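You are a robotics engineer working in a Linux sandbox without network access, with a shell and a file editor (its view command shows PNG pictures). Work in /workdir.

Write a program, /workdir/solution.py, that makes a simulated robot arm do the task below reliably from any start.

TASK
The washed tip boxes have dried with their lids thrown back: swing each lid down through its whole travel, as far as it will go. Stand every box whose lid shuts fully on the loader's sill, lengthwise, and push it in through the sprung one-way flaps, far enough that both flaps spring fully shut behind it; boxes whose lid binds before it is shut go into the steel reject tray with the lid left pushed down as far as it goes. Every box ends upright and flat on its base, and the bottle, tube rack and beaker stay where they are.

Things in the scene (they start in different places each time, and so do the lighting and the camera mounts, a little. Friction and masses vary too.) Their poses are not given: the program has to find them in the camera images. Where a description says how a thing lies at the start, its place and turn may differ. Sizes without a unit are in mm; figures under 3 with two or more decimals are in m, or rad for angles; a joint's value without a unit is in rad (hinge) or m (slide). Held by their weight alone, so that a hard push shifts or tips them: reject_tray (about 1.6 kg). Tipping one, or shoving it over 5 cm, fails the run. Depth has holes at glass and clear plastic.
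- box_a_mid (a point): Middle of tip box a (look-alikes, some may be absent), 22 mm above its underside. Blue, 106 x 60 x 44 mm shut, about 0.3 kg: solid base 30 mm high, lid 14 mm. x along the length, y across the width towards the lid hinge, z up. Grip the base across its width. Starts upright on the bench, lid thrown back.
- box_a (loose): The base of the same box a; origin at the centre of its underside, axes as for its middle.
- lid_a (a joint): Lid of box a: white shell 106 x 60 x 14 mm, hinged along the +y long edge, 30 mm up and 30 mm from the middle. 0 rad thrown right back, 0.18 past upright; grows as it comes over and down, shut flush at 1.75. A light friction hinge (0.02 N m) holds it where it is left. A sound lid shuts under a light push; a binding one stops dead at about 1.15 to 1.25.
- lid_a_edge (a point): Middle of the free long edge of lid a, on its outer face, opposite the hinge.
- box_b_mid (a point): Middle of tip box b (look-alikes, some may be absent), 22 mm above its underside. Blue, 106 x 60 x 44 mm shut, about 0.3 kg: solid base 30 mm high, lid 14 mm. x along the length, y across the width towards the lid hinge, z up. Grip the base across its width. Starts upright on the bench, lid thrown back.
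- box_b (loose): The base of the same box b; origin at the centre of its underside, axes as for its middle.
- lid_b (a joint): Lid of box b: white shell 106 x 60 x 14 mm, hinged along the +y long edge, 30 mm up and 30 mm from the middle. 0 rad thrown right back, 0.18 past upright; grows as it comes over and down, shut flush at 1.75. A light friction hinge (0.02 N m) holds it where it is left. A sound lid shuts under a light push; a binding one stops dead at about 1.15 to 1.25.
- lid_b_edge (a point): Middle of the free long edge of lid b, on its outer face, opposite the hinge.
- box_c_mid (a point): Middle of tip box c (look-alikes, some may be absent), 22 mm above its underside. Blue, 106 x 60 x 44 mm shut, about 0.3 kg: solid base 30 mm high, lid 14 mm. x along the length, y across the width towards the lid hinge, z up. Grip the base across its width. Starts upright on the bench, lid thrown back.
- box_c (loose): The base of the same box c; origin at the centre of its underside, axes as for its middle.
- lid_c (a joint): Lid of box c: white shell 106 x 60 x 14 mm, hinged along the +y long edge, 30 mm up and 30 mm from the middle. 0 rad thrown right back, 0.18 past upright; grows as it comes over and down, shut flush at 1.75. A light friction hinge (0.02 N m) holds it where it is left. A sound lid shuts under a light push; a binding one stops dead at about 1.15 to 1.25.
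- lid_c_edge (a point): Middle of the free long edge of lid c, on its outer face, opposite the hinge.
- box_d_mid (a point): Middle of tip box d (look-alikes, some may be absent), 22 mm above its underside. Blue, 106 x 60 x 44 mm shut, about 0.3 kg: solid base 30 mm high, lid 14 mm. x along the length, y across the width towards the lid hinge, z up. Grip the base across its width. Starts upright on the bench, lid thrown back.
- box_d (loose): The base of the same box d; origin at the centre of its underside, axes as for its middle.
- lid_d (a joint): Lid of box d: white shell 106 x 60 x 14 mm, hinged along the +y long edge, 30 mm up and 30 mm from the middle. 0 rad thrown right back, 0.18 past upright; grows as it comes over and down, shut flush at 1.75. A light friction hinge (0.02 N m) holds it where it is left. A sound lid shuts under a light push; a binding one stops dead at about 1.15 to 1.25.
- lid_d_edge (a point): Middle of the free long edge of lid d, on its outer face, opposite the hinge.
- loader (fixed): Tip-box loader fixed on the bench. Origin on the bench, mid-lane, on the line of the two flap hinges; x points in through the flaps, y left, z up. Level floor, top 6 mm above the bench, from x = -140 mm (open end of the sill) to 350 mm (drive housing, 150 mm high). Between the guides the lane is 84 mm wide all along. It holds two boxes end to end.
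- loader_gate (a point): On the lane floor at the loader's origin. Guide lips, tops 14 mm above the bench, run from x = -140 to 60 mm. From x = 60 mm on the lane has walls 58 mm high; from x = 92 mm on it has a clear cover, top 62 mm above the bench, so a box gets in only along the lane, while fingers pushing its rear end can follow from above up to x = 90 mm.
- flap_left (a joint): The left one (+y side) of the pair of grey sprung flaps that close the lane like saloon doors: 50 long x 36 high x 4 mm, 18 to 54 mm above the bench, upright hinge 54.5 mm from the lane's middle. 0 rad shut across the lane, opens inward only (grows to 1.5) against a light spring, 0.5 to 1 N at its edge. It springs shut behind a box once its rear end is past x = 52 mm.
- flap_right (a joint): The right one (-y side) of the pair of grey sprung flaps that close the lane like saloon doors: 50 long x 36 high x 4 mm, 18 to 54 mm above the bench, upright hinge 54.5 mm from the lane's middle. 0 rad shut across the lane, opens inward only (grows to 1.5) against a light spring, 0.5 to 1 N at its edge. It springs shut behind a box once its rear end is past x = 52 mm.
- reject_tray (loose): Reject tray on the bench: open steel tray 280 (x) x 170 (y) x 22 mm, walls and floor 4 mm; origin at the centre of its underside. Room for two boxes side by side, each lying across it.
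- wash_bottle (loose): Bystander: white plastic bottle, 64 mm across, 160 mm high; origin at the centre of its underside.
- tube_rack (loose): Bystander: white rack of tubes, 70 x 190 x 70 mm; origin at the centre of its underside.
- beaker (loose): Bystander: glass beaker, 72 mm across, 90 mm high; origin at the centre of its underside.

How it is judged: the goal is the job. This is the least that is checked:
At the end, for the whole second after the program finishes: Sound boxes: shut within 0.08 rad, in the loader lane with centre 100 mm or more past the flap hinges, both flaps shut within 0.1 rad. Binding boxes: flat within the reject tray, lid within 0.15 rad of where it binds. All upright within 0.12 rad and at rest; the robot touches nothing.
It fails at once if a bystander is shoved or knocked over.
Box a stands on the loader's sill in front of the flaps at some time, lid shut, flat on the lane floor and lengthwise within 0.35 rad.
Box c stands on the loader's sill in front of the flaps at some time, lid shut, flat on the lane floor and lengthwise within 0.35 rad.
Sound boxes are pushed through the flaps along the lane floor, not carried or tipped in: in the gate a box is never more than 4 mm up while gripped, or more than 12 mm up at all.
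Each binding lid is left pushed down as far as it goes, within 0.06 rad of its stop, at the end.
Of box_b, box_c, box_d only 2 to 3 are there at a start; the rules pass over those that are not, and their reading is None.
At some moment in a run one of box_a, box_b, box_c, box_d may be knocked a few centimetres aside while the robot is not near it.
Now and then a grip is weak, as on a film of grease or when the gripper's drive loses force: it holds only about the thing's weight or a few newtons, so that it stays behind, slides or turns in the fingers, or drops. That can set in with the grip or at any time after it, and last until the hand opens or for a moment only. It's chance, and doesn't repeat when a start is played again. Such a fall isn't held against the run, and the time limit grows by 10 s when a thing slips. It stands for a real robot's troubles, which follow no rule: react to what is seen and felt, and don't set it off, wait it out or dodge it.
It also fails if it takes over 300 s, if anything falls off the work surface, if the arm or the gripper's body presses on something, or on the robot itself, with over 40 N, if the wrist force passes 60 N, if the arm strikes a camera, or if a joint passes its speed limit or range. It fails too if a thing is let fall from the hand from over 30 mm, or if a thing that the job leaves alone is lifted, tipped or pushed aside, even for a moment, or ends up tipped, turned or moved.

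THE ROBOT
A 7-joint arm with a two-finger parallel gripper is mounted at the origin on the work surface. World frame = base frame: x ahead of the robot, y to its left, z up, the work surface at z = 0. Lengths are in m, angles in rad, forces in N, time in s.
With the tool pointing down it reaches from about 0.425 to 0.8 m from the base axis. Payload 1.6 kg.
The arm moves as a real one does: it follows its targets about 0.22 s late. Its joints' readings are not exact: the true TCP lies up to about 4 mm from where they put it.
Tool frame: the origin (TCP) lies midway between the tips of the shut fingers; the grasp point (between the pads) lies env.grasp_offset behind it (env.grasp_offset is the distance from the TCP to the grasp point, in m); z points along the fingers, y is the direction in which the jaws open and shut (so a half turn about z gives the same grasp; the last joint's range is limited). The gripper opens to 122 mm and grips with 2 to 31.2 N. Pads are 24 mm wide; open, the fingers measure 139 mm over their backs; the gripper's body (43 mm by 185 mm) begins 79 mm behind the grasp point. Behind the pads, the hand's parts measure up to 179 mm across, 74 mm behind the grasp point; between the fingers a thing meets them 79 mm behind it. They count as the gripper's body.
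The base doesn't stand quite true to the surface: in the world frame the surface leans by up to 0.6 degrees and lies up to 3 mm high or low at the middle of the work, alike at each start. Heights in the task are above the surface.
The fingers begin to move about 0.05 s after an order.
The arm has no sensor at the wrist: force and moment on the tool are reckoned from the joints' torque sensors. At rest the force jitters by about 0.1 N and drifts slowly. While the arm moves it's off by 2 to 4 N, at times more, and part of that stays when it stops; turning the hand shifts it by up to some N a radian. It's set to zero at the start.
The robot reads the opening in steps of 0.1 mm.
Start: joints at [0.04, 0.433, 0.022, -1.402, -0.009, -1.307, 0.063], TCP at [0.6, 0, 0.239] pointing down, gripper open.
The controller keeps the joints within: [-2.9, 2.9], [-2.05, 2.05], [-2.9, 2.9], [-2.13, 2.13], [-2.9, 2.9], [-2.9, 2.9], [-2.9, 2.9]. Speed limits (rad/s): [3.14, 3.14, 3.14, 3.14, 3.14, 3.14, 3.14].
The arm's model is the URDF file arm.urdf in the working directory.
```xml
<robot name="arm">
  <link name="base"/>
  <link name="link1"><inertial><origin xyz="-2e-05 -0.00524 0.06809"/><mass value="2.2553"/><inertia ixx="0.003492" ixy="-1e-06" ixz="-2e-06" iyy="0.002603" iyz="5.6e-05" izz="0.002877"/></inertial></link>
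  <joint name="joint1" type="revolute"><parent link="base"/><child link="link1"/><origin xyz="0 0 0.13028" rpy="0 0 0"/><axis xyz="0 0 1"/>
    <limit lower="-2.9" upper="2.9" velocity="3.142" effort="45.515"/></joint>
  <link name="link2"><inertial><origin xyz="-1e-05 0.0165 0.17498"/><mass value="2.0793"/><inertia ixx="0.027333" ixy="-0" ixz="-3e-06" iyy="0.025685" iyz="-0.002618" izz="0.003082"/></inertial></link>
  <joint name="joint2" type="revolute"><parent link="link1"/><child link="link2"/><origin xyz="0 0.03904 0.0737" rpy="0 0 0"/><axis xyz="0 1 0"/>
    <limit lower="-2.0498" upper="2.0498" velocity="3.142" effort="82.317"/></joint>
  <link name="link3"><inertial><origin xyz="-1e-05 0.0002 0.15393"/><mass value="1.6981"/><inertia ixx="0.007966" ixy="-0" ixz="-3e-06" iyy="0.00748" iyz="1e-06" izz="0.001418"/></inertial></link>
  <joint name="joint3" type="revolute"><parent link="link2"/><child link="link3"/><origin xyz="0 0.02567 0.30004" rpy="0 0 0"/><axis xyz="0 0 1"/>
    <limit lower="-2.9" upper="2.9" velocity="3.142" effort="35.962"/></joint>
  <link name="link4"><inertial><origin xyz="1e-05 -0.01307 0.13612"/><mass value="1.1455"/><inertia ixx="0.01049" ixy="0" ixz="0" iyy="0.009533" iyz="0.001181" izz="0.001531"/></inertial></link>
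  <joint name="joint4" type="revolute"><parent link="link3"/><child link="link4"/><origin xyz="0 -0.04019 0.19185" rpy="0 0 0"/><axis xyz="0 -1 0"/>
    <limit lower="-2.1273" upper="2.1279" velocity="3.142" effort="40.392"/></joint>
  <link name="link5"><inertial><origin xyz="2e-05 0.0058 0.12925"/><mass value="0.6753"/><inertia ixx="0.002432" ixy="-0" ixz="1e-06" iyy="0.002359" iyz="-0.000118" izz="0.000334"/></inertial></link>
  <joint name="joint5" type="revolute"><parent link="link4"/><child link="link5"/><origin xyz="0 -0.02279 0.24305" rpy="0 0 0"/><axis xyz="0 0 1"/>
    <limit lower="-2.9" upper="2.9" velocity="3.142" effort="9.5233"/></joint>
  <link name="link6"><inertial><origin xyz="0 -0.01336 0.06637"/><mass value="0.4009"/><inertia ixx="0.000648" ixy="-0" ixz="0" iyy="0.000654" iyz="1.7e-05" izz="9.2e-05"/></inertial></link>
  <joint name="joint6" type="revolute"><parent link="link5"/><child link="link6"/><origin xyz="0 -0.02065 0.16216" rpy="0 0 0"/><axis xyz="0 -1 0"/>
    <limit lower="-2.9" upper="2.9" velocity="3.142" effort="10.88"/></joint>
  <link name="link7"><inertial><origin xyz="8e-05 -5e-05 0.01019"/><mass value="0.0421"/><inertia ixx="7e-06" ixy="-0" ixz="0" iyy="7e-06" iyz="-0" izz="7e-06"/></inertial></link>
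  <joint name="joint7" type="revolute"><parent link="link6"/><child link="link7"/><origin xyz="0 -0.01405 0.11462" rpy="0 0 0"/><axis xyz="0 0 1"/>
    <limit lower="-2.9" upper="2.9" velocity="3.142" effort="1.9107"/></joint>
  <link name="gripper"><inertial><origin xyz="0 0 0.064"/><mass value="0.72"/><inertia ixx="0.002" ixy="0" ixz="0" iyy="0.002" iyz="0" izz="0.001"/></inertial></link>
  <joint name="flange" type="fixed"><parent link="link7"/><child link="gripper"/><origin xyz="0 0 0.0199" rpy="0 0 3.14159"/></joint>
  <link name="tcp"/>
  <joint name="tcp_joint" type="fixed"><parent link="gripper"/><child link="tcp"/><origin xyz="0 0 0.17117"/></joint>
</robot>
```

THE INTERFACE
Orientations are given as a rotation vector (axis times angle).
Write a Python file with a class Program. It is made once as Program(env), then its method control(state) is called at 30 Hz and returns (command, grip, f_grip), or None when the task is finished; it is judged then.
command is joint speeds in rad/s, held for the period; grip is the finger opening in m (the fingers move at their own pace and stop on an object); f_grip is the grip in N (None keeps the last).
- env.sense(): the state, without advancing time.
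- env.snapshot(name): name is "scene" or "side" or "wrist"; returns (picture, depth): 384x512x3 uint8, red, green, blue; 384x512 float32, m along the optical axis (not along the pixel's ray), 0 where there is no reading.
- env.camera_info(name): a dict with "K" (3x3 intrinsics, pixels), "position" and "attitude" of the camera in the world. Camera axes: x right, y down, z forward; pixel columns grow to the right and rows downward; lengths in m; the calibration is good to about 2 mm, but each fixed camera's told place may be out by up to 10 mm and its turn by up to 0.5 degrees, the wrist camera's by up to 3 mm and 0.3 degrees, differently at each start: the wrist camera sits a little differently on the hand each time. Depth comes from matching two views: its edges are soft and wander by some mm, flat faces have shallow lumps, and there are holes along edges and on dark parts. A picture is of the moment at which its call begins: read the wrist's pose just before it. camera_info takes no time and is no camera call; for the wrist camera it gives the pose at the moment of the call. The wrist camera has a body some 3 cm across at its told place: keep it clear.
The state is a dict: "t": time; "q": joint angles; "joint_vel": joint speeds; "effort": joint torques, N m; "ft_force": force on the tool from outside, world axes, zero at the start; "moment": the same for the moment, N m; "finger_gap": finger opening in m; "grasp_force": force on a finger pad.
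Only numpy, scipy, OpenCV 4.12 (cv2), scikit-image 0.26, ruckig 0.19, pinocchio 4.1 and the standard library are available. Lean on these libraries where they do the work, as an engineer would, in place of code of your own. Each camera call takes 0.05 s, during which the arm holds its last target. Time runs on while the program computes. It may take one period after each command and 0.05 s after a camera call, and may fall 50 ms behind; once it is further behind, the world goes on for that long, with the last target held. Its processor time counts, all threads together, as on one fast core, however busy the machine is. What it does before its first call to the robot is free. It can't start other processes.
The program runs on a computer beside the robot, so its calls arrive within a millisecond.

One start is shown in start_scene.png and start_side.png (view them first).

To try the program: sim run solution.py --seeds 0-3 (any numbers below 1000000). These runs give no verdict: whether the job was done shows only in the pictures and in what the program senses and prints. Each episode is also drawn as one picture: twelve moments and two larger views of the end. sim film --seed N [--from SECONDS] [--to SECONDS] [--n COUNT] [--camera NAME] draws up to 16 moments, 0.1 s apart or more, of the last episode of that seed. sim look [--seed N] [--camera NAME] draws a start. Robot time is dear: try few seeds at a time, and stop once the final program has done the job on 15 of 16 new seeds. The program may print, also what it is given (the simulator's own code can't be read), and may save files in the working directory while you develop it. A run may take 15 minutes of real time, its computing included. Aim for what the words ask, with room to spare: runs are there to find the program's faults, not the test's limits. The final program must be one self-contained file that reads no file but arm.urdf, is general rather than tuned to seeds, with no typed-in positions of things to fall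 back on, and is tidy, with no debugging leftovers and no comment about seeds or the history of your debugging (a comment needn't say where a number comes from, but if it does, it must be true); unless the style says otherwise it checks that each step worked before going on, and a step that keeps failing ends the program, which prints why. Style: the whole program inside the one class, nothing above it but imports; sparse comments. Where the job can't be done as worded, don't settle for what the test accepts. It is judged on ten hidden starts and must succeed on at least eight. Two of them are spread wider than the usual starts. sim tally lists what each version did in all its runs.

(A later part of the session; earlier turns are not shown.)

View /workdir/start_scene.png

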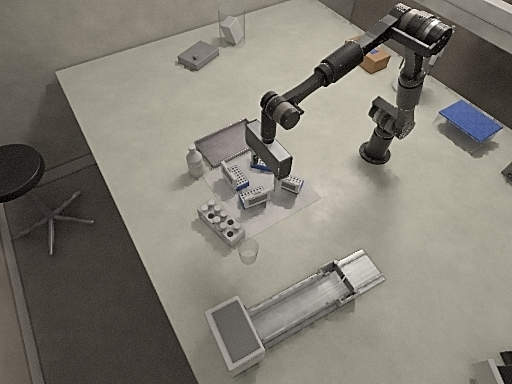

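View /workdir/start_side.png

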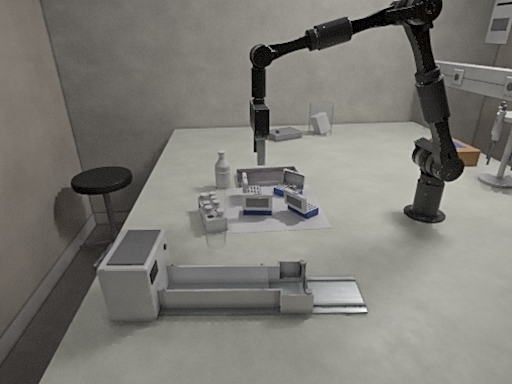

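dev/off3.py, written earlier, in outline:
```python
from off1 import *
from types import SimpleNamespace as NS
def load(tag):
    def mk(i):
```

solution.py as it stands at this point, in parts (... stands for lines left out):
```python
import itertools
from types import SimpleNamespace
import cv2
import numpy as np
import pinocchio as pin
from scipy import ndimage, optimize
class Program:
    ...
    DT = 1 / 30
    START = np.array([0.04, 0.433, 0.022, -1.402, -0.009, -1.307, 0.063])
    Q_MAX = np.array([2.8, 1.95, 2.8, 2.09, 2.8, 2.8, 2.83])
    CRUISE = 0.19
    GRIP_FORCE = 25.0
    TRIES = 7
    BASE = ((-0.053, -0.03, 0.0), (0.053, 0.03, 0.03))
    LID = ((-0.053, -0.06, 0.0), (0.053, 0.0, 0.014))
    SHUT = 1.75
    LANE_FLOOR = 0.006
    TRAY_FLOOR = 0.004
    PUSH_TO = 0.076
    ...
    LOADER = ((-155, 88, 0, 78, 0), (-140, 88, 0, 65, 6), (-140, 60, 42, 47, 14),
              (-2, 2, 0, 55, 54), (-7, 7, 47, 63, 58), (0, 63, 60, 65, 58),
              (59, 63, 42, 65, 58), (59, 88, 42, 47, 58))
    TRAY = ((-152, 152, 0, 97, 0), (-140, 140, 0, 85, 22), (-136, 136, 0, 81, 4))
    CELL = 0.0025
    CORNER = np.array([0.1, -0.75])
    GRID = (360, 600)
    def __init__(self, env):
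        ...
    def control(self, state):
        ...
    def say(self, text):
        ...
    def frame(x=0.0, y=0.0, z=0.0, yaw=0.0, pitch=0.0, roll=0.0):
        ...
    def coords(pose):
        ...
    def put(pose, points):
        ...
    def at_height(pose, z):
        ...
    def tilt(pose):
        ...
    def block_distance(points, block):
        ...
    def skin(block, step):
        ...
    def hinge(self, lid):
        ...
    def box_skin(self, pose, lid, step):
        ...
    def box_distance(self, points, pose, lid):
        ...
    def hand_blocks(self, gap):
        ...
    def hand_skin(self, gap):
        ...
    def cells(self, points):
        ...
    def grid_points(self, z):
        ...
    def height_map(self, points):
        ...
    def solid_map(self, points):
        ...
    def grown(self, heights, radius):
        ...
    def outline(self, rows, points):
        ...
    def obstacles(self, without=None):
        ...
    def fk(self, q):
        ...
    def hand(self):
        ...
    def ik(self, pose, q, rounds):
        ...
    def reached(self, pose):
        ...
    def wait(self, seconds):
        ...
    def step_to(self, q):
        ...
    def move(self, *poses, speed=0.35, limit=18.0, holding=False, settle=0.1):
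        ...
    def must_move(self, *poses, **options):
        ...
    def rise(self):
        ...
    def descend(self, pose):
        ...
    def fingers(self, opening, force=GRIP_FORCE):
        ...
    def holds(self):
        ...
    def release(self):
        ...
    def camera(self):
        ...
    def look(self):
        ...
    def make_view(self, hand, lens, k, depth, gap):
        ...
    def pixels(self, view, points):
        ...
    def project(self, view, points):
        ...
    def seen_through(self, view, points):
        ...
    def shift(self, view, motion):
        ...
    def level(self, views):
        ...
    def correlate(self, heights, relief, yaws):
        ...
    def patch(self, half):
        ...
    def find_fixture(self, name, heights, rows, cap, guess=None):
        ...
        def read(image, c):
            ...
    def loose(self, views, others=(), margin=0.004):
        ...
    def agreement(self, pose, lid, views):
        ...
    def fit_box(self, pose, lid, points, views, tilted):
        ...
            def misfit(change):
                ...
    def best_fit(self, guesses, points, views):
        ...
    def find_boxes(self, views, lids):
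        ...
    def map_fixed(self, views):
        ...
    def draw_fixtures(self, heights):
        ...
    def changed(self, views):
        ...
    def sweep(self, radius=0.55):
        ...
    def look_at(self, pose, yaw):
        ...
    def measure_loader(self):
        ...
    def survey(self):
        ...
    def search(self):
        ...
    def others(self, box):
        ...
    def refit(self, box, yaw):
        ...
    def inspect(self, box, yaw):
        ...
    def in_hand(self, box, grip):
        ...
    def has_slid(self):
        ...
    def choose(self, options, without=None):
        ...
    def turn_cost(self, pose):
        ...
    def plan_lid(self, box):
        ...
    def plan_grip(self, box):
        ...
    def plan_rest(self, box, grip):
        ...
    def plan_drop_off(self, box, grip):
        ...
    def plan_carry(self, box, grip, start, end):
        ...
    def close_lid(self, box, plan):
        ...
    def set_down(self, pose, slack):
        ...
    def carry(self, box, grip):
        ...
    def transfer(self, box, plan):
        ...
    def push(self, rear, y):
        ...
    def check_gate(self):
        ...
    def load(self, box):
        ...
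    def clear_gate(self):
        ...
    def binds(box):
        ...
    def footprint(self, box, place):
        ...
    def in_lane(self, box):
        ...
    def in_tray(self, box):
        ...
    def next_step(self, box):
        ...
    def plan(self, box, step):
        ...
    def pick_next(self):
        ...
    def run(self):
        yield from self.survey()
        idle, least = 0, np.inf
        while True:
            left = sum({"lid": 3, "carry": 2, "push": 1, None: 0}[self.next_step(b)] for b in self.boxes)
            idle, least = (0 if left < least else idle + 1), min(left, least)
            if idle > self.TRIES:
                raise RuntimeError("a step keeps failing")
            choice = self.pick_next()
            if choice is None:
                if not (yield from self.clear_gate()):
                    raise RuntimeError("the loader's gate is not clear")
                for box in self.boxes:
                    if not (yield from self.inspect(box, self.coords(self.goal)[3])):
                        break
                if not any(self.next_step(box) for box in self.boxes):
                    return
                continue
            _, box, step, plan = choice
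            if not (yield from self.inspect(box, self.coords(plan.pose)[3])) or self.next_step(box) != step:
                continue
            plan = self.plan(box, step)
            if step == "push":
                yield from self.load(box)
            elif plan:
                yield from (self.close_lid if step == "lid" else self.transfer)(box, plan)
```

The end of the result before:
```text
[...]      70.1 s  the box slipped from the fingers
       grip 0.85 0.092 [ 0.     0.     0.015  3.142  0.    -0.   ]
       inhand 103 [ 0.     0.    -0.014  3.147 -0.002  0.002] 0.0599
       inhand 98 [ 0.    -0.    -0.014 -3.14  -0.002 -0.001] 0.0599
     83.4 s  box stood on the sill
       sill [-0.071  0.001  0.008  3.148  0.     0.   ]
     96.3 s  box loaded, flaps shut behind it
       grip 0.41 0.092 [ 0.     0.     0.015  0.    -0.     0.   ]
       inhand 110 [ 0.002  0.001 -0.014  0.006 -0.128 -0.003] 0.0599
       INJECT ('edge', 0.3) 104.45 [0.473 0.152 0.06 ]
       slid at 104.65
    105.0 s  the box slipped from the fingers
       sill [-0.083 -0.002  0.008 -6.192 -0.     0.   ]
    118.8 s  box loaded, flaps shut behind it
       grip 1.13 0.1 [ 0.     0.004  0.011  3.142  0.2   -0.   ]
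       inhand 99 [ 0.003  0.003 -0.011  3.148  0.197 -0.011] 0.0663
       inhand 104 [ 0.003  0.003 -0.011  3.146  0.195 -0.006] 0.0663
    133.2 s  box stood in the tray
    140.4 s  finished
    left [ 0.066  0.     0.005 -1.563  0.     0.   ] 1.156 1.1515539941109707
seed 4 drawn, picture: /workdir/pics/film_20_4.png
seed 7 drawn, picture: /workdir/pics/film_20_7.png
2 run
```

```bash
cd /workdir; python - <<'E'
s=open('solution.py').read()
a='''                if not any(self.next_step(box) for box in self.boxes):
                    return
'''
b='''                if not any(self.next_step(box) for box in self.boxes):
                    lids = ", ".join(f"{box.lid:.2f}" for box in self.boxes)
                    return self.say(f"{len(self.boxes)} flat in the tray, lids at {lids} rad; flaps shut")
'''
assert a in s; open('solution.py','w').write(s.replace(a,b))
E
sed -n '1,/# Planning/p' solution.py
```

```text
import itertools
from types import SimpleNamespace

import cv2
import numpy as np
import pinocchio as pin
from scipy import ndimage, optimize


class Program:
    """Shuts the tip boxes' lids, loads the sound boxes and rejects the binding ones.

    Poses are in the bench's frame. The hand's frame is at the TCP, with z up the fingers,
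    y along the jaws and x towards the wrist camera. A block is a (low, high) pair of corners.
    A box has a pose, a lid angle and a stop: the angle its lid showed after a firm press, once it has had one.
    A grip is a held box's pose in the hand's frame.
    """

    DT = 1 / 30
    START = np.array([0.04, 0.433, 0.022, -1.402, -0.009, -1.307, 0.063])
    Q_MAX = np.array([2.8, 1.95, 2.8, 2.09, 2.8, 2.8, 2.83])
    CRUISE = 0.19
    GRIP_FORCE = 25.0
    TRIES = 7

    BASE = ((-0.053, -0.03, 0.0), (0.053, 0.03, 0.03))
    LID = ((-0.053, -0.06, 0.0), (0.053, 0.0, 0.014))
    SHUT = 1.75
    LANE_FLOOR = 0.006
    TRAY_FLOOR = 0.004
    PUSH_TO = 0.076

    # Outlines from above: x0, x1, |y|0, |y|1, height in mm; later rows lie over earlier ones.
    LOADER = ((-155, 88, 0, 78, 0), (-140, 88, 0, 65, 6), (-140, 60, 42, 47, 14),
              (-2, 2, 0, 55, 54), (-7, 7, 47, 63, 58), (0, 63, 60, 65, 58),
              (59, 63, 42, 65, 58), (59, 88, 42, 47, 58))
    TRAY = ((-152, 152, 0, 97, 0), (-140, 140, 0, 85, 22), (-136, 136, 0, 81, 4))

    CELL = 0.0025
    CORNER = np.array([0.1, -0.75])
    GRID = (360, 600)

    def __init__(self, env):
        self.env = env
        self.model = pin.buildModelFromUrdf("arm.urdf")
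        self.data = self.model.createData()
        self.tcp = self.model.getFrameId("tcp")
        self.flip = self.frame(roll=np.pi)
        self.bench = pin.SE3.Identity()
        self.mount_error = np.zeros(3)
        self.state = env.sense()
        self.q = self.START.copy()
        self.goal = self.fk(self.q)
        self.lens = self.hand().actInv(self.camera()[0]).translation.copy()
        self.opening, self.force = 0.0, self.GRIP_FORCE
        self.fixed = np.zeros(self.GRID, np.float32)
        self.stray = np.zeros(self.GRID, np.float32)
        self.loader = self.tray = self.marks = None
        self.boxes = []
        self.job = self.run()

    def control(self, state):
        self.state = state
        try:
            return next(self.job), self.opening, self.force
        except StopIteration:
            self.say("finished")
        except RuntimeError as error:
            self.say(f"stopped: {error}")
        return None

    def say(self, text):
        print(f"{self.state['t']:5.1f} s  {text}")

    # Geometry

    @staticmethod
    def frame(x=0.0, y=0.0, z=0.0, yaw=0.0, pitch=0.0, roll=0.0):
        return pin.SE3(pin.rpy.rpyToMatrix(roll, pitch, yaw), np.array([x, y, z], float))

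    @staticmethod
    def coords(pose):
        """x, y, z, yaw, pitch, roll, with the yaw within a half turn of the arm's bearing."""
        roll, pitch, yaw = pin.rpy.matrixToRpy(pose.rotation)
        x, y, z = pose.translation
        bearing = np.arctan2(y, x)
        return np.array([x, y, z, bearing + (yaw - bearing + np.pi) % (2 * np.pi) - np.pi, pitch, roll])

    @staticmethod
    def put(pose, points):
        return points @ pose.rotation.T + pose.translation

    @staticmethod
    def at_height(pose, z):
        return pin.SE3(pose.rotation, np.r_[pose.translation[:2], z])

    @staticmethod
    def tilt(pose):
        return np.arccos(np.clip(pose.rotation[2, 2], -1, 1))

    @staticmethod
    def block_distance(points, block):
        beyond = np.maximum(np.array(block[0]) - points, points - np.array(block[1]))
        return np.linalg.norm(np.maximum(beyond, 0), axis=-1) + np.minimum(beyond.max(-1), 0)

    @staticmethod
    def skin(block, step):
        """Points on a block's faces, and their normals."""
        ticks = [lo + (hi - lo) * (np.arange(n) + 0.5) / n
                 for lo, hi in zip(*block) for n in [max(1, round((hi - lo) / step))]]
        points, normals = [], []
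        for axis, side in itertools.product(range(3), range(2)):
            face = [[block[side][a]] if a == axis else ticks[a] for a in range(3)]
            points.append(np.stack(np.meshgrid(*face), -1).reshape(-1, 3))
            normals.append(np.tile(np.eye(3)[axis] * (2 * side - 1), (len(points[-1]), 1)))
        return np.vstack(points), np.vstack(normals)

    def hinge(self, lid):
        return self.frame(0, 0.03, 0.03, roll=lid - self.SHUT)

    def box_skin(self, pose, lid, step):
        base, base_normals = self.skin(self.BASE, step)
        shell, shell_normals = self.skin(self.LID, step)
        outside = shell_normals[:, 2] > -0.5
        top = pose * self.hinge(lid)
        return (np.vstack([self.put(pose, base), self.put(top, shell[outside])]),
                np.vstack([base_normals @ pose.rotation.T, shell_normals[outside] @ top.rotation.T]))

    def box_distance(self, points, pose, lid):
        base = self.block_distance(self.put(pose.inverse(), points), self.BASE)
        shell = self.block_distance(self.put((pose * self.hinge(lid)).inverse(), points), self.LID)
        return np.minimum(base, shell)

    def hand_blocks(self, gap):
        g = gap / 2
        x, y, z = self.lens
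        blocks = [((-0.022, -0.093, 0.09), (0.022, 0.093, 0.17)),
                  ((0.022, y - 0.018, z - 0.018), (x + 0.018, y + 0.018, z + 0.018))]
        for half, thick, z0, z1 in ((0.012, 0.009, 0.0, 0.085), (0.018, 0.029, 0.084, 0.1)):
            blocks.append(((-half, g, z0), (half, g + thick, z1)))
            blocks.append(((-half, -g - thick, z0), (half, -g, z1)))
        return blocks

    def hand_skin(self, gap):
        return np.vstack([self.skin(b, 0.012 if b[0][2] > 0 else 0.006)[0] for b in self.hand_blocks(gap)])

    # Height maps

    def cells(self, points):
        index = np.round((points[..., :2] - self.CORNER) / self.CELL).astype(int)
        return index[..., 0].clip(0, self.GRID[0] - 1), index[..., 1].clip(0, self.GRID[1] - 1)

    def grid_points(self, z):
        xy = np.moveaxis(np.indices(self.GRID), 0, -1) * self.CELL + self.CORNER
        return np.dstack([xy, np.full(self.GRID, z)])

    def height_map(self, points):
        heights = np.full(self.GRID, np.nan, np.float32)
        np.fmax.at(heights, self.cells(points), points[:, 2].astype(np.float32))
        return heights

    def solid_map(self, points):
        heights = cv2.morphologyEx(np.nan_to_num(self.height_map(points)), cv2.MORPH_CLOSE, np.ones((3, 3)))
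        return cv2.morphologyEx(heights, cv2.MORPH_OPEN, np.ones((3, 3)))

    def grown(self, heights, radius):
        size = 2 * round(radius / self.CELL) + 1
        return cv2.dilate(heights, cv2.getStructuringElement(cv2.MORPH_ELLIPSE, (size, size)))

    def outline(self, rows, points):
        x, y = points[..., 0] * 1000, abs(points[..., 1]) * 1000
        heights = np.full(x.shape, np.nan)
        for x0, x1, y0, y1, h in rows:
            heights[(x >= x0) & (x <= x1) & (y >= y0) & (y <= y1)] = h / 1000
        return heights

    def obstacles(self, without=None):
        points = [self.box_skin(b.pose, b.lid, 0.002)[0] for b in self.boxes if b is not without]
        heights = np.fmax(np.maximum(self.fixed, self.stray), self.height_map(np.vstack(points + [np.zeros((1, 3))])))
        return np.where(heights > 0.009, heights, -1).astype(np.float32)

    # Kinematics and motion

    def fk(self, q):
        pin.framesForwardKinematics(self.model, self.data, q)
        return self.bench.actInv(self.data.oMf[self.tcp]) * self.flip

    def hand(self):
        return self.fk(np.array(self.state["q"]))

    def ik(self, pose, q, rounds):
        """Position comes first: at the elbow's limit, near the base, the hand leans instead."""
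        target = self.bench * pose * self.flip
        weight = np.array([1, 1, 1, 0.02, 0.02, 0.02, 0.1])
        for _ in range(rounds):
            jacobian = pin.computeFrameJacobian(self.model, self.data, q, self.tcp, pin.LOCAL_WORLD_ALIGNED)
            now = pin.updateFramePlacement(self.model, self.data, self.tcp)
            error = np.r_[target.translation - now.translation, pin.log3(target.rotation @ now.rotation.T), -q[2]]
            a, b = np.vstack([jacobian, np.eye(7)[2]]) * weight[:, None], error * weight
            step = np.linalg.solve(a.T @ a + 1e-6 * np.eye(7), a.T @ b)
            pinned = abs(q + step) > self.Q_MAX
            if pinned.any():
                step = np.where(pinned, np.sign(q + step) * self.Q_MAX - q, 0)
                b, a = b - a @ step, a * ~pinned
                step += np.linalg.solve(a.T @ a + 1e-6 * np.eye(7), a.T @ b)
            q = np.clip(q + step / max(1, abs(step).max() / 0.4), -self.Q_MAX, self.Q_MAX)
        return q

    def reached(self, pose):
        """The pose the hand really takes for this one, or None if it is out of reach."""
        x, y, _, yaw = self.coords(pose)[:4]
        bearing = np.arctan2(y, x)
        if abs(yaw - bearing) > 2.6:
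            return None
        q = self.ik(pose, np.array([bearing, 0.5, 0, -1.6, 0, -1.0, bearing - yaw]), 10)
        real = self.fk(q)
        miss = pose.actInv(real)
        if np.linalg.norm(miss.translation) > 0.002 or self.tilt(miss) > 0.3:
            return None
        return real if q[3] < -0.3 and q[5] < -0.25 and abs(q[4]) < 1.2 and abs(q[6]) < 2.75 else None

    def wait(self, seconds):
        for _ in range(round(seconds / self.DT)):
            yield np.zeros(7)

    def step_to(self, q):
        speed = np.clip((q - self.q) / self.DT, -2.4, 2.4)
        self.q = self.q + speed * self.DT
        yield speed

    def move(self, *poses, speed=0.35, limit=18.0, holding=False, settle=0.1):
        """Follows straight lines through the poses; False if it met a force or the held box slipped."""
        corners = [self.coords(p) for p in (self.goal,) + poses]
        joints, times = [self.q], [0.0]
        for a, b in zip(corners, corners[1:]):
            length = np.linalg.norm((b - a)[:3])
            count = int(max(length / 0.01, abs(b - a)[3:].max() / 0.08)) + 1
            for c in np.linspace(a, b, count + 1)[1:]:
                joints.append(self.ik(self.frame(*c), joints[-1], 3))
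                times.append(times[-1] + max(length / count / speed, abs(joints[-1] - joints[-2]).max() / 1.7, 1e-4))
        ramp = 3 if speed < 0.1 else 5
        ticks = np.arange(-ramp, times[-1] / self.DT + ramp + 1) * self.DT
        path = np.column_stack([np.interp(ticks, times, column) for column in np.transpose(joints)])
        path = ndimage.gaussian_filter1d(path, ramp / 2, axis=0, mode="nearest", radius=ramp)
        path = np.vstack([path, np.tile(path[-1], (round(settle / self.DT), 1))])
        rest = np.array(self.state["ft_force"])
        limit += 4 * np.ptp(corners, axis=0)[3:].sum()  # turning the hand shifts the force reading
        for i, q in enumerate(path):
            yield from self.step_to(q)
            pushed = np.linalg.norm(self.state["ft_force"] - rest) > limit
            if pushed or holding and (not self.holds() or i % 9 == 8 and self.has_slid()):
                # The arm lags its target: draw the target back to where the arm is.
                for back in range(1, 4 if pushed else 0):
                    yield from self.step_to(path[max(i - 2 * back, 0)])
                self.goal = self.fk(self.q)
                yield from self.wait(0.3)
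                return False
        self.goal = poses[-1]
        return True

    def must_move(self, *poses, **options):
        if not (yield from self.move(*poses, **options)):
            raise RuntimeError("the arm met something on a path that looked free")

    def rise(self):
        if self.goal.translation[2] < self.CRUISE - 0.005:
            yield from self.must_move(self.at_height(self.goal, self.CRUISE), speed=0.16, limit=35.0)

    def descend(self, pose):
        """Goes over the pose and straight down to it; False if something was in the way."""
        yield from self.rise()
        yield from self.must_move(self.at_height(pose, self.CRUISE))
        yield from self.fingers(self.opening)
        near = self.at_height(pose, max(0.11, pose.translation[2]))
        return ((yield from self.move(near, speed=0.2, limit=12.0, settle=0))
                and (yield from self.move(pose, speed=0.07, limit=10.0, settle=0.25)))

    def fingers(self, opening, force=GRIP_FORCE):
        self.opening, self.force = opening, force
        gaps = []
        while len(gaps) < 75 and abs(self.state["finger_gap"] - opening) > 0.001:
            gaps.append(self.state["finger_gap"])
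            if len(gaps) > 10 and np.ptp(gaps[-8:]) < 0.0004:
                break
            yield np.zeros(7)

    def holds(self):
        return self.state["finger_gap"] > self.opening + 0.003

    def release(self):
        """Opens gently, and draws back a little if the fingers' backs meet something."""
        held = self.state["finger_gap"]
        yield from self.fingers(min(0.122, held + 0.014), 5.0)
        if self.state["finger_gap"] < held + 0.002:
            raise RuntimeError("the fingers have no room to open")
        if self.state["finger_gap"] < self.opening - 0.002:
            yield from self.fingers(self.state["finger_gap"] - 0.002, 5.0)

    # Vision

    def camera(self):
        info = self.env.camera_info("wrist")
        pose = pin.SE3(pin.exp3(np.array(info["attitude"])), np.array(info["position"]))
        pose = self.bench.actInv(pose)
        return self.frame(*-self.hand().rotation @ self.mount_error) * pose, np.array(info["K"])

    def look(self):
        yield from self.wait(0.3)
        hand, (lens, k) = self.hand(), self.camera()
        return self.make_view(hand, lens, k, self.env.snapshot("wrist")[1], self.state["finger_gap"])

    def make_view(self, hand, lens, k, depth, gap):
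        holes = cv2.morphologyEx((depth == 0).astype(np.uint8), cv2.MORPH_OPEN, np.ones((5, 5), np.uint8))
        depth = np.where(depth > 0, depth, cv2.medianBlur(depth, 3))
        v, u = np.indices(depth.shape)
        local = np.dstack([(u - k[0, 2]) / k[0, 0] * depth, (v - k[1, 2]) / k[1, 1] * depth, depth])
        own = np.zeros(depth.shape, np.uint8)
        near = (depth > 0) & (depth < 0.2)
        in_hand = self.put(hand.actInv(lens), local[near])
        own[near] = np.min([self.block_distance(in_hand, b) for b in self.hand_blocks(gap)], 0) < 0.004
        own = cv2.dilate(own, np.ones((13, 13), np.uint8)) > 0
        # Soft depth edges leave points strung along the line of sight: drop steep pixels.
        smooth = cv2.medianBlur(depth, 3)
        spread = cv2.morphologyEx(smooth, cv2.MORPH_GRADIENT, np.ones((3, 3), np.uint8))
        good = (depth > 0) & ~own & (spread < 0.002 + 6 * smooth / k[0, 0]) & (abs(depth - smooth) < 0.005)
        smooth = np.where(own, 0, smooth)
        return SimpleNamespace(hand=hand, lens=lens, k=k, depth=smooth, points=self.put(lens, local[good]),
                               clear=cv2.GaussianBlur(cv2.erode(smooth, np.ones((3, 3))), (0, 0), 1.5),
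< truncated lines 329-373 >
... (kernel * mask).sum()
            power = (kernel ** 2 * mask).sum()
            variance = cv2.filter2D(coarse ** 2, -1, mask) - cv2.filter2D(coarse, -1, mask) ** 2
            scores.append(cv2.filter2D(coarse, -1, kernel * mask) / np.sqrt(power * np.maximum(variance, power / 2)))
        return np.array(scores)

    def patch(self, half):
        return (np.moveaxis(np.indices((4 * half + 1,) * 2), 0, -1) - 2 * half) * self.CELL

    def find_fixture(self, name, heights, rows, cap, guess=None):
        xy = self.patch(38)
        relief = np.minimum(self.outline(rows, xy), cap)
        heights = np.clip(heights, 0, cap)
        if guess is None:
            yaws = np.radians(np.arange(0, 360, 4))
            scores = self.correlate(heights, relief, yaws)
            turn, i, j = np.unravel_index(scores.argmax(), scores.shape)
            if scores.max() < 0.6:
                raise RuntimeError(f"the {name} is not in sight")
            guess = self.frame(*(self.CORNER + 2 * self.CELL * np.array([i, j])), 0, yaws[turn])
        known = cv2.GaussianBlur(np.isfinite(heights).astype(np.float32), (0, 0), 1)
        seen = cv2.GaussianBlur(np.nan_to_num(heights), (0, 0), 1) / np.maximum(known, 1e-3)
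        inside = np.isfinite(relief)
        wanted = cv2.GaussianBlur(np.nan_to_num(relief), (0, 0), 1)[inside]
        points = np.c_[xy[inside], wanted]

        def read(image, c):
            where = self.put(guess * self.frame(c[0], c[1], 0, c[2]), points)[:, :2]
            return ndimage.map_coordinates(image, ((where - self.CORNER) / self.CELL).T, np.float64, order=1)

        weight = read(known, np.zeros(3)) > 0.6
        c = optimize.least_squares(lambda c: (read(seen, c) - wanted - c[3])[weight] * 1000, np.zeros(4),
                                   loss="soft_l1", f_scale=3, x_scale=[1, 1, 10, 1], max_nfev=30).x
        return guess * self.frame(c[0], c[1], 0, c[2])

    def loose(self, views, others=(), margin=0.004):
        """The points that belong neither to the fixed things nor to the other boxes."""
        points = np.vstack([v.points for v in views])
        points = points[(points[:, 2] > 0.012) & (points[:, 2] < 0.2)]
        points = points[points[:, 2] > self.grown(self.fixed, 0.005)[self.cells(points)] + 0.008]
        for other in others:
            points = points[self.box_distance(points, other.pose, other.lid) > margin]
        return points

    def agreement(self, pose, lid, views):
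        """The shares of a box's visible surface that the views confirm and that they see through."""
        points, normals = self.box_skin(pose, lid, 0.009)
        covered = (abs(self.put(pose.inverse(), points)[:, 2] - 0.03) < 1e-4) & (lid > 0.7)
        points, normals = points[~covered], normals[~covered]
        known = hits = through = 0
        for view in views:
            sight = view.lens.translation - points
            facing = points[(sight * normals).sum(1) > 0.45 * np.linalg.norm(sight, axis=1)]
            beyond = self.project(view, facing)[0]
            known += np.isfinite(beyond).sum()
            hits += (abs(beyond) < 0.006).sum()
            through += (self.seen_through(view, facing) > 0.012).sum()
        return hits / max(known, 60), through / max(hits + through, 30)

    def fit_box(self, pose, lid, points, views, tilted):
        """Fits the box's shape to the points near a guess; None unless the views bear it out."""
        free = np.array([1, 1, 1, 1, tilted, tilted, 1], bool)
        c = np.r_[self.coords(pose), min(lid, self.SHUT - 0.01)] * free
        points = points[np.linalg.norm(points - pose.translation, axis=1) < 0.15]
        base, shell = self.skin(self.BASE, 0.008)[0], self.skin(self.LID, 0.007)[0]
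        base = base[base[:, 2] > 0.02]
        for reach, scale in ((0.025, 4.0), (0.012, 1.5)):
            near = points[self.box_distance(points, self.frame(*c[:6]), c[6]) < reach]
            if len(near) < 150:
                return None
            near = near[::len(near) // 600 + 1]

            def misfit(change):
                d = c.copy()
                d[free] += change
                trial = self.frame(*d[:6])
                surface = np.vstack([self.put(trial, base), self.put(trial * self.hinge(d[6]), shell)])
                through = sum(self.seen_through(view, surface) for view in views) / len(views) ** 0.5
                return np.r_[self.box_distance(near, trial, d[6]) * 1000, through * 100, 10 * change]

            steps = np.array([0.005] * 3 + [0.1] * 4)[free]
            most = np.r_[np.full(6, np.inf), max(self.SHUT - c[6], 1e-6)][free]
            result = optimize.least_squares(misfit, np.zeros(free.sum()), bounds=(-np.inf, most), loss="cauchy",
                                            f_scale=scale, x_scale=steps, ftol=1e-3, max_nfev=20)
            c[free] += result.x
        pose, lid = self.frame(*c[:6]), c[6]
        confirmed, through = self.agreement(pose, lid, views)
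        cost = result.cost / len(near)
        if confirmed < 0.4 or through > 0.08 or cost > 1.8 or lid < -0.25 or self.tilt(pose) > 0.8:
            return None
        return SimpleNamespace(pose=pose, lid=lid, stop=None, cost=cost + 5 * through)

    def best_fit(self, guesses, points, views):
        """The best of the level fits, unless a tilted one is clearly better."""
        fits = [self.fit_box(pose, lid, points, views, False) for pose, lid in guesses]
        best = min(filter(None, fits), key=lambda f: f.cost, default=None)
        guesses = [(best.pose, best.lid)] if best else guesses
        fits = [self.fit_box(pose, lid, points, views, True) for pose, lid in guesses]
        leaning = min(filter(None, fits), key=lambda f: f.cost, default=None)
        if not best or leaning and leaning.cost < 0.7 * best.cost and self.tilt(leaning.pose) > 0.05:
            return leaning
        return best

    def find_boxes(self, views, lids):
        points = self.loose(views)
        heights = self.solid_map(points)
        yaws = np.radians(np.arange(0, 360, 10))
        scores = []
        for lid in lids:
            surface = self.box_skin(pin.SE3.Identity(), lid, 0.002)[0]
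            relief = np.zeros((73, 73), np.float32)
            np.maximum.at(relief, tuple(np.round(surface[:, :2] / self.CELL).astype(int).T + 36), surface[:, 2])
            scores.append(self.correlate(heights, np.where(self.grown(relief, 0.01) > 0, relief, np.nan), yaws))
        scores = np.array(scores)
        peaks = scores.max((0, 1))
        xy = self.grid_points(0)[::2, ::2, :2]
        found = []
        for _ in range(10):
            i, j = np.unravel_index(peaks.argmax(), peaks.shape)
            if peaks[i, j] < 0.65:
                break
            away = np.linalg.norm(xy - xy[i, j], axis=-1)
            local, spots = scores[:, :, away < 0.02], xy[away < 0.02]
            guesses = []
            for _ in range(3):
                lid, turn, spot = np.unravel_index(local.argmax(), local.shape)
                guesses.append((self.frame(*spots[spot], 0, yaws[turn]), lids[lid]))
                local[lid, np.arange(turn - 5, turn + 6) % len(yaws)] = -np.inf
            box = self.best_fit(guesses, points, views)
            peaks[away < 0.045] = 0
            if box:
                found.append(box)
                points = points[self.box_distance(points, box.pose, box.lid) > 0.005]
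        return found

    def map_fixed(self, views):
        """Maps all but the boxes. Glass gives no depth, so it stands where no view sees through."""
        points = np.vstack([v.points for v in views])
        probes = self.grid_points(0.05)
        glass, empty = np.zeros(self.GRID, bool), np.zeros(self.GRID, bool)
        for view in views:
            beyond, hole = self.project(view, probes)
            glass |= hole
            empty |= (beyond > 0.005) & ~hole
        for box in self.boxes:
            points = points[self.box_distance(points, box.pose, box.lid) > 0.009]
            empty |= self.box_distance(probes, box.pose, box.lid) < 0.022
        glass = cv2.morphologyEx((glass & ~empty).astype(np.uint8), cv2.MORPH_CLOSE, np.ones((7, 7)))
        glass = cv2.morphologyEx(glass, cv2.MORPH_OPEN, np.ones((3, 3)))
        self.draw_fixtures(np.maximum(self.solid_map(points), 0.092 * glass))

    def draw_fixtures(self, heights):
        for pose, rows in ((self.loader, ((88, 345, 0, 60, 62),) + self.LOADER), (self.tray, self.TRAY[1:])):
            drawn = self.outline(rows, self.put(pose.inverse(), self.grid_points(0)))
            heights = np.where(np.isfinite(drawn), drawn, heights)
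        self.fixed = heights.astype(np.float32)

    def changed(self, views):
        """Whether one view sees through a thing that another shows."""
        things = [v.points[(v.points[:, 2] > 0.026) & (v.points[:, 2] < 0.1)] for v in views]
        return max((self.seen_through(view, points) > 0.02).sum() for view in views for points in things) > 300

    def sweep(self, radius=0.55):
        """Pictures of the whole reach of the arm, taken again if something moved meanwhile."""
        yield from self.rise()
        self.opening = 0.0
        for _ in range(2):
            views = []
            for bearing in np.linspace(0.84, -0.84, 5) * (1 if self.goal.translation[1] > 0.05 else -1):
                yield from self.must_move(self.frame(yaw=bearing) * self.frame(radius, 0, 0.41, 0, -0.29), speed=0.45)
                views.append((yield from self.look()))
            if not self.changed(views):
                break
        return views

    def look_at(self, pose, yaw):
        """A picture from above the pose, with the hand at the given yaw if it can reach that."""
        x, y, _ = pose.translation
        spots = [self.frame(x, y, self.CRUISE, turn) * self.frame(-0.046) for turn in (yaw, np.arctan2(y, x))]
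        spot = next(filter(self.reached, spots), None)
        if spot is None:
            raise RuntimeError("something to be looked at is out of reach")
        yield from self.rise()
        yield from self.must_move(spot)
        return (yield from self.look())

    def measure_loader(self):
        """Two views a half turn apart give both the loader's pose and the camera mount's error."""
        gate = self.loader * self.frame(-0.02)
        bearing = np.arctan2(gate.translation[1], gate.translation[0])
        rows, places, yaws = [], [], []
        for side in (1, -1):
            view = yield from self.look_at(gate, bearing + side * np.pi / 2)
            seen = self.find_fixture("loader", self.height_map(view.points), self.LOADER, 0.025, self.loader)
            rows.append(np.c_[np.eye(2), view.hand.rotation[:2, :2]])
            places.append(seen.translation[:2])
            yaws.append(pin.log3(self.loader.actInv(seen).rotation)[2])
        x, y, *error = np.linalg.lstsq(np.vstack(rows), np.concatenate(places), rcond=0.1)[0]
        if np.linalg.norm(error) > 0.01:
            raise RuntimeError("two views of the loader disagree")
        self.loader = self.frame(x, y, 0, self.coords(self.loader)[3] + np.mean(yaws))
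        self.mount_error = np.r_[error, 0]

    def survey(self):
        views = yield from self.sweep()
        self.level(views)
        heights = self.height_map(np.vstack([v.points for v in views]))
        self.loader = self.find_fixture("loader", heights, self.LOADER, 0.025)
        yield from self.measure_loader()
        for view in views:
            self.shift(view, self.frame(*(view.hand.rotation @ self.mount_error) * (-1, -1, 0)))
        heights = self.height_map(np.vstack([v.points for v in views]))
        self.tray = self.find_fixture("tray", heights, self.TRAY, 0.022)
        self.draw_fixtures(self.fixed)
        self.boxes = [box for box in self.find_boxes(views, [0.1, 0.4])
                      if abs(box.pose.translation[2]) < 0.006 and self.tilt(box.pose) < 0.1 and box.lid < 0.9]
        if len(self.boxes) < 3:
            raise RuntimeError(f"only {len(self.boxes)} boxes are in sight")
        self.map_fixed(views)
        self.say(f"found the loader, the tray and {len(self.boxes)} boxes")

    def search(self):
        """Finds all the boxes anew after one was not where it should be."""
        self.say("a box has moved: searching")
        views = []
        for radius in (0.55, 0.47):
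            views += yield from self.sweep(radius)
            found = self.find_boxes(views, [0.2, 0.7, 1.2, self.SHUT])
            if len(found) == len(self.boxes):
                break
        else:
            raise RuntimeError(f"{len(found)} boxes are in sight where there should be {len(self.boxes)}")
        for new, old in itertools.product(found, self.boxes):
            if np.linalg.norm(old.pose.translation - new.pose.translation) < 0.02 and abs(old.lid - new.lid) < 0.1:
                new.stop = old.stop
        self.boxes = found
        self.stray[:] = 0

    def others(self, box):
        return [b for b in self.boxes if b is not box]

    def refit(self, box, yaw):
        """Updates the box from close by; returns the view, or None if the box is not there."""
        views = [(yield from self.look_at(box.pose, yaw))]
        fit = self.best_fit([(box.pose, box.lid)], self.loose(views, self.others(box)), views)
        if not fit:
            return None
        box.pose, box.lid = fit.pose, fit.lid
        self.stray = self.solid_map(self.loose(views, self.boxes, 0.01))
        return views[0]

    def inspect(self, box, yaw):
        """Checks the box and its neighbours. False if one had moved and had to be searched for."""
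        view = yield from self.refit(box, yaw)
        if view and all(self.agreement(b.pose, b.lid, [view])[1] < 0.2 for b in self.others(box)):
            return True
        yield from self.search()
        return False

    def in_hand(self, box, grip):
        """Measures the held box's pose in the hand, and marks its surface so that a slide will show."""
        view = yield from self.look()
        points = self.loose([view], self.others(box))
        self.marks = None
        for drop, pitch in itertools.product((0, 0.015, 0.03, 0.045), (0, 0.4, -0.4)):
            fit = self.fit_box(view.hand * self.frame(z=-drop, pitch=pitch) * grip, box.lid, points, [view], True)
            if fit:
                surface = self.box_skin(fit.pose, fit.lid, 0.009)[0]
                self.marks = self.pixels(view, surface[abs(self.project(view, surface)[0]) < 0.002])
                self.stray = self.solid_map(self.loose([view], self.others(box) + [fit], 0.01))
                return view.hand.actInv(fit.pose)
        return grip

    def has_slid(self):
        if self.marks is None:
            return False
        v, u, z = self.marks
        depth = ndimage.map_coordinates(self.env.snapshot("wrist")[1], [v, u], order=0)
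        return (abs(depth - z)[depth > 0] > 0.006).sum() > 0.25 * len(z)

    # Planning
```

```bash
cd /workdir; cat > dev/off6.py <<'E'
from off3 import *
ims=[]
for fn in sorted(glob.glob('dev/data/r_*')):
    p,mk,views,H,shots=load(fn[-10:-4]); F=p.fixed.copy(); F[:,330:]=0; F[:,:20]=0
    i,j=np.unravel_index(F.argmax(),F.shape); print(F.max(),(F>0.08)[i-16:i+17,j-16:j+17].sum()*6.25,'mm2 of',np.pi*32**2)
    ims.append(cv2.resize(cv2.applyColorMap((F[i-20:i+21,j-20:j+21][::-1,::-1]/0.17*255).clip(0,255).astype(np.uint8),cv2.COLORMAP_TURBO),None,fx=5,fy=5,interpolation=0))
cv2.imwrite('dev/v.png',np.hstack(ims))
E
OMP_NUM_THREADS=1 OPENBLAS_NUM_THREADS=1 python dev/off6.py
```

View /workdir/dev/v.png

```text
0.16194317 2581.25 mm2 of 3216.990877275948
0.16181488 2575.0 mm2 of 3216.990877275948
0.16156779 2556.25 mm2 of 3216.990877275948
0.16160457 2581.25 mm2 of 3216.990877275948
0.16216287 2675.0 mm2 of 3216.990877275948
0.16192685 2681.25 mm2 of 3216.990877275948
0.16154768 2612.5 mm2 of 3216.990877275948
0.16109581 2700.0 mm2 of 3216.990877275948
```

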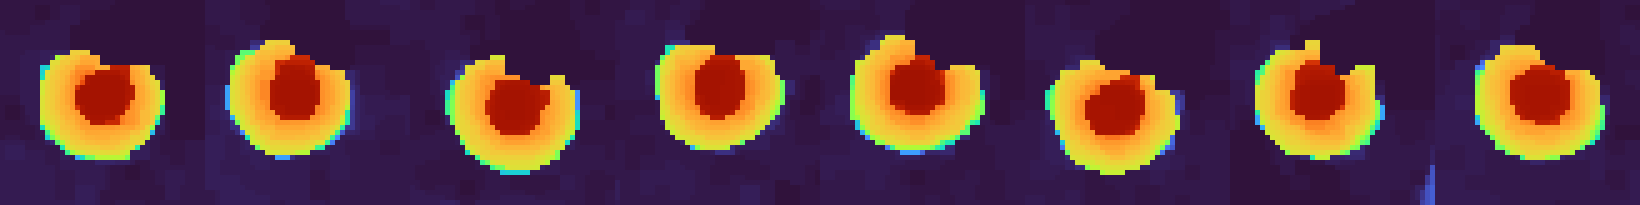

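```bash
cd /workdir; md5sum solution.py; sim run solution.py --seeds 100-107
```

```text
67537e46a0b65f346d88a03a2d4fed9c  solution.py
seed 100: ran (138.27 s, 6.77 s of it while the program computed)
  peaks (forces smoothed over 0.04 s; joint_speed as a share of its limit): {'wrist_N': 11.14, 'joint_speed': 0.55}
  printed:
     12.5 s  found the loader, the tray and 3 boxes
     17.8 s  a box has moved: searching
     37.4 s  lid at 1.24 rad: binds
     48.3 s  lid at 1.75 rad: shut
     59.3 s  lid at 1.75 rad: shut
     74.6 s  box stood in the tray
     91.2 s  box stood on the sill
    104.1 s  box loaded, flaps shut behind it
    120.2 s  box stood on the sill
    133.1 s  box loaded, flaps shut behind it
    136.9 s  1 flat in the tray, lids at 1.24 rad; flaps shut
    136.9 s  finished
seed 101: ran (161.49 s, 7.99 s of it while the program computed)
  peaks (forces smoothed over 0.04 s; joint_speed as a share of its limit): {'wrist_N': 11.48, 'joint_speed': 0.56}
  printed:
     12.6 s  found the loader, the tray and 4 boxes
     27.4 s  lid at 1.75 rad: shut
     37.1 s  lid at 1.16 rad: binds
     38.7 s  a box has moved: searching
     58.1 s  lid at 1.25 rad: binds
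     69.6 s  lid at 1.75 rad: shut
     82.8 s  box stood in the tray
     98.0 s  box stood on the sill
    110.8 s  box loaded, flaps shut behind it
    126.6 s  box stood in the tray
    142.2 s  box stood on the sill
    155.1 s  box loaded, flaps shut behind it
    160.1 s  2 flat in the tray, lids at 1.14, 1.26 rad; flaps shut
    160.1 s  finished
seed 102: ran (132.05 s, 8.12 s of it while the program computed)
  peaks (forces smoothed over 0.04 s; joint_speed as a share of its limit): {'wrist_N': 14.3, 'joint_speed': 0.55}
  printed:
     12.8 s  found the loader, the tray and 3 boxes
     18.7 s  a box has moved: searching
     38.0 s  lid at 1.26 rad: binds
     48.8 s  lid at 1.75 rad: shut
     59.8 s  lid at 1.75 rad: shut
     73.8 s  box stood on the sill
     86.7 s  box loaded, flaps shut behind it
    100.0 s  box stood in the tray
    114.5 s  box stood on the sill
    127.5 s  box loaded, flaps shut behind it
    130.7 s  1 flat in the tray, lids at 1.26 rad; flaps shut
    130.7 s  finished
seed 103: ran (121.07 s, 7.88 s of it while the program computed)
  peaks (forces smoothed over 0.04 s; joint_speed as a share of its limit): {'wrist_N': 11.93, 'joint_speed': 0.55}
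  printed:
     12.9 s  found the loader, the tray and 3 boxes
     28.4 s  lid at 1.75 rad: shut
     29.9 s  a box has moved: searching
     49.9 s  lid at 1.25 rad: binds
     59.3 s  lid at 1.15 rad: binds
     71.0 s  box stood on the sill
     83.9 s  box loaded, flaps shut behind it
     97.0 s  box stood in the tray
    112.0 s  box stood in the tray
    119.7 s  2 flat in the tray, lids at 1.16, 1.25 rad; flaps shut
    119.7 s  finished
seed 104: ran (164.07 s, 8.3 s of it while the program computed)
  peaks (forces smoothed over 0.04 s; joint_speed as a share of its limit): {'wrist_N': 12.11, 'joint_speed': 0.55}
  printed:
     12.7 s  found the loader, the tray and 4 boxes
     26.9 s  lid at 1.25 rad: binds
     37.4 s  lid at 1.75 rad: shut
     38.8 s  a box has moved: searching
     58.1 s  lid at 1.16 rad: binds
     68.7 s  lid at 1.75 rad: shut
     82.5 s  box stood in the tray
     99.4 s  box stood on the sill
    112.3 s  box loaded, flaps shut behind it
    127.7 s  box stood in the tray
    144.8 s  box stood on the sill
    157.6 s  box loaded, flaps shut behind it
    162.7 s  2 flat in the tray, lids at 1.15, 1.25 rad; flaps shut
    162.7 s  finished
seed 105: ran (148.38 s, 6.45 s of it while the program computed)
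  peaks (forces smoothed over 0.04 s; joint_speed as a share of its limit): {'wrist_N': 11.42, 'joint_speed': 0.55}
  printed:
     12.7 s  found the loader, the tray and 4 boxes
     26.4 s  lid at 1.15 rad: binds
     36.9 s  lid at 1.75 rad: shut
     46.4 s  lid at 1.25 rad: binds
     58.0 s  lid at 1.75 rad: shut
     71.1 s  box stood in the tray
     86.0 s  box stood on the sill
     99.0 s  box loaded, flaps shut behind it
    113.6 s  box stood in the tray
    129.2 s  box stood on the sill
    142.1 s  box loaded, flaps shut behind it
    147.0 s  2 flat in the tray, lids at 1.25, 1.15 rad; flaps shut
    147.0 s  finished
seed 106: ran (171.61 s, 8.61 s of it while the program computed)
  peaks (forces smoothed over 0.04 s; joint_speed as a share of its limit): {'wrist_N': 12.89, 'joint_speed': 0.55}
  printed:
     12.7 s  found the loader, the tray and 4 boxes
     27.0 s  lid at 1.15 rad: binds
     38.0 s  lid at 1.75 rad: shut
     47.4 s  lid at 1.25 rad: binds
     48.9 s  a box has moved: searching
     67.2 s  lid at 1.25 rad: binds
     78.4 s  lid at 1.75 rad: shut
     91.7 s  box stood in the tray
    107.3 s  box stood on the sill
    120.2 s  box loaded, flaps shut behind it
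    135.5 s  box stood in the tray
    152.2 s  box stood on the sill
    165.1 s  box loaded, flaps shut behind it
    170.3 s  2 flat in the tray, lids at 1.15, 1.24 rad; flaps shut
    170.3 s  finished
seed 107: ran (123.47 s, 5.97 s of it while the program computed)
  peaks (forces smoothed over 0.04 s; joint_speed as a share of its limit): {'wrist_N': 12.52, 'joint_speed': 0.55}
  printed:
     12.6 s  found the loader, the tray and 3 boxes
     27.9 s  lid at 1.74 rad: shut
     39.4 s  lid at 1.75 rad: shut
     48.9 s  lid at 1.16 rad: binds
     61.5 s  box stood in the tray
     77.1 s  box stood on the sill
     90.0 s  box loaded, flaps shut behind it
    105.5 s  box stood on the sill
    118.4 s  box loaded, flaps shut behind it
    122.1 s  1 flat in the tray, lids at 1.16 rad; flaps shut
    122.1 s  finished
seed 100 drawn, picture: /workdir/pics/film_28_100.png
seed 101 drawn, picture: /workdir/pics/film_28_101.png
seed 102 drawn, picture: /workdir/pics/film_28_102.png
seed 103 drawn, picture: /workdir/pics/film_28_103.png
seed 104 drawn, picture: /workdir/pics/film_28_104.png
seed 105 drawn, picture: /workdir/pics/film_28_105.png
seed 106 drawn, picture: /workdir/pics/film_28_106.png
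seed 107 drawn, picture: /workdir/pics/film_28_107.png
8 run
```

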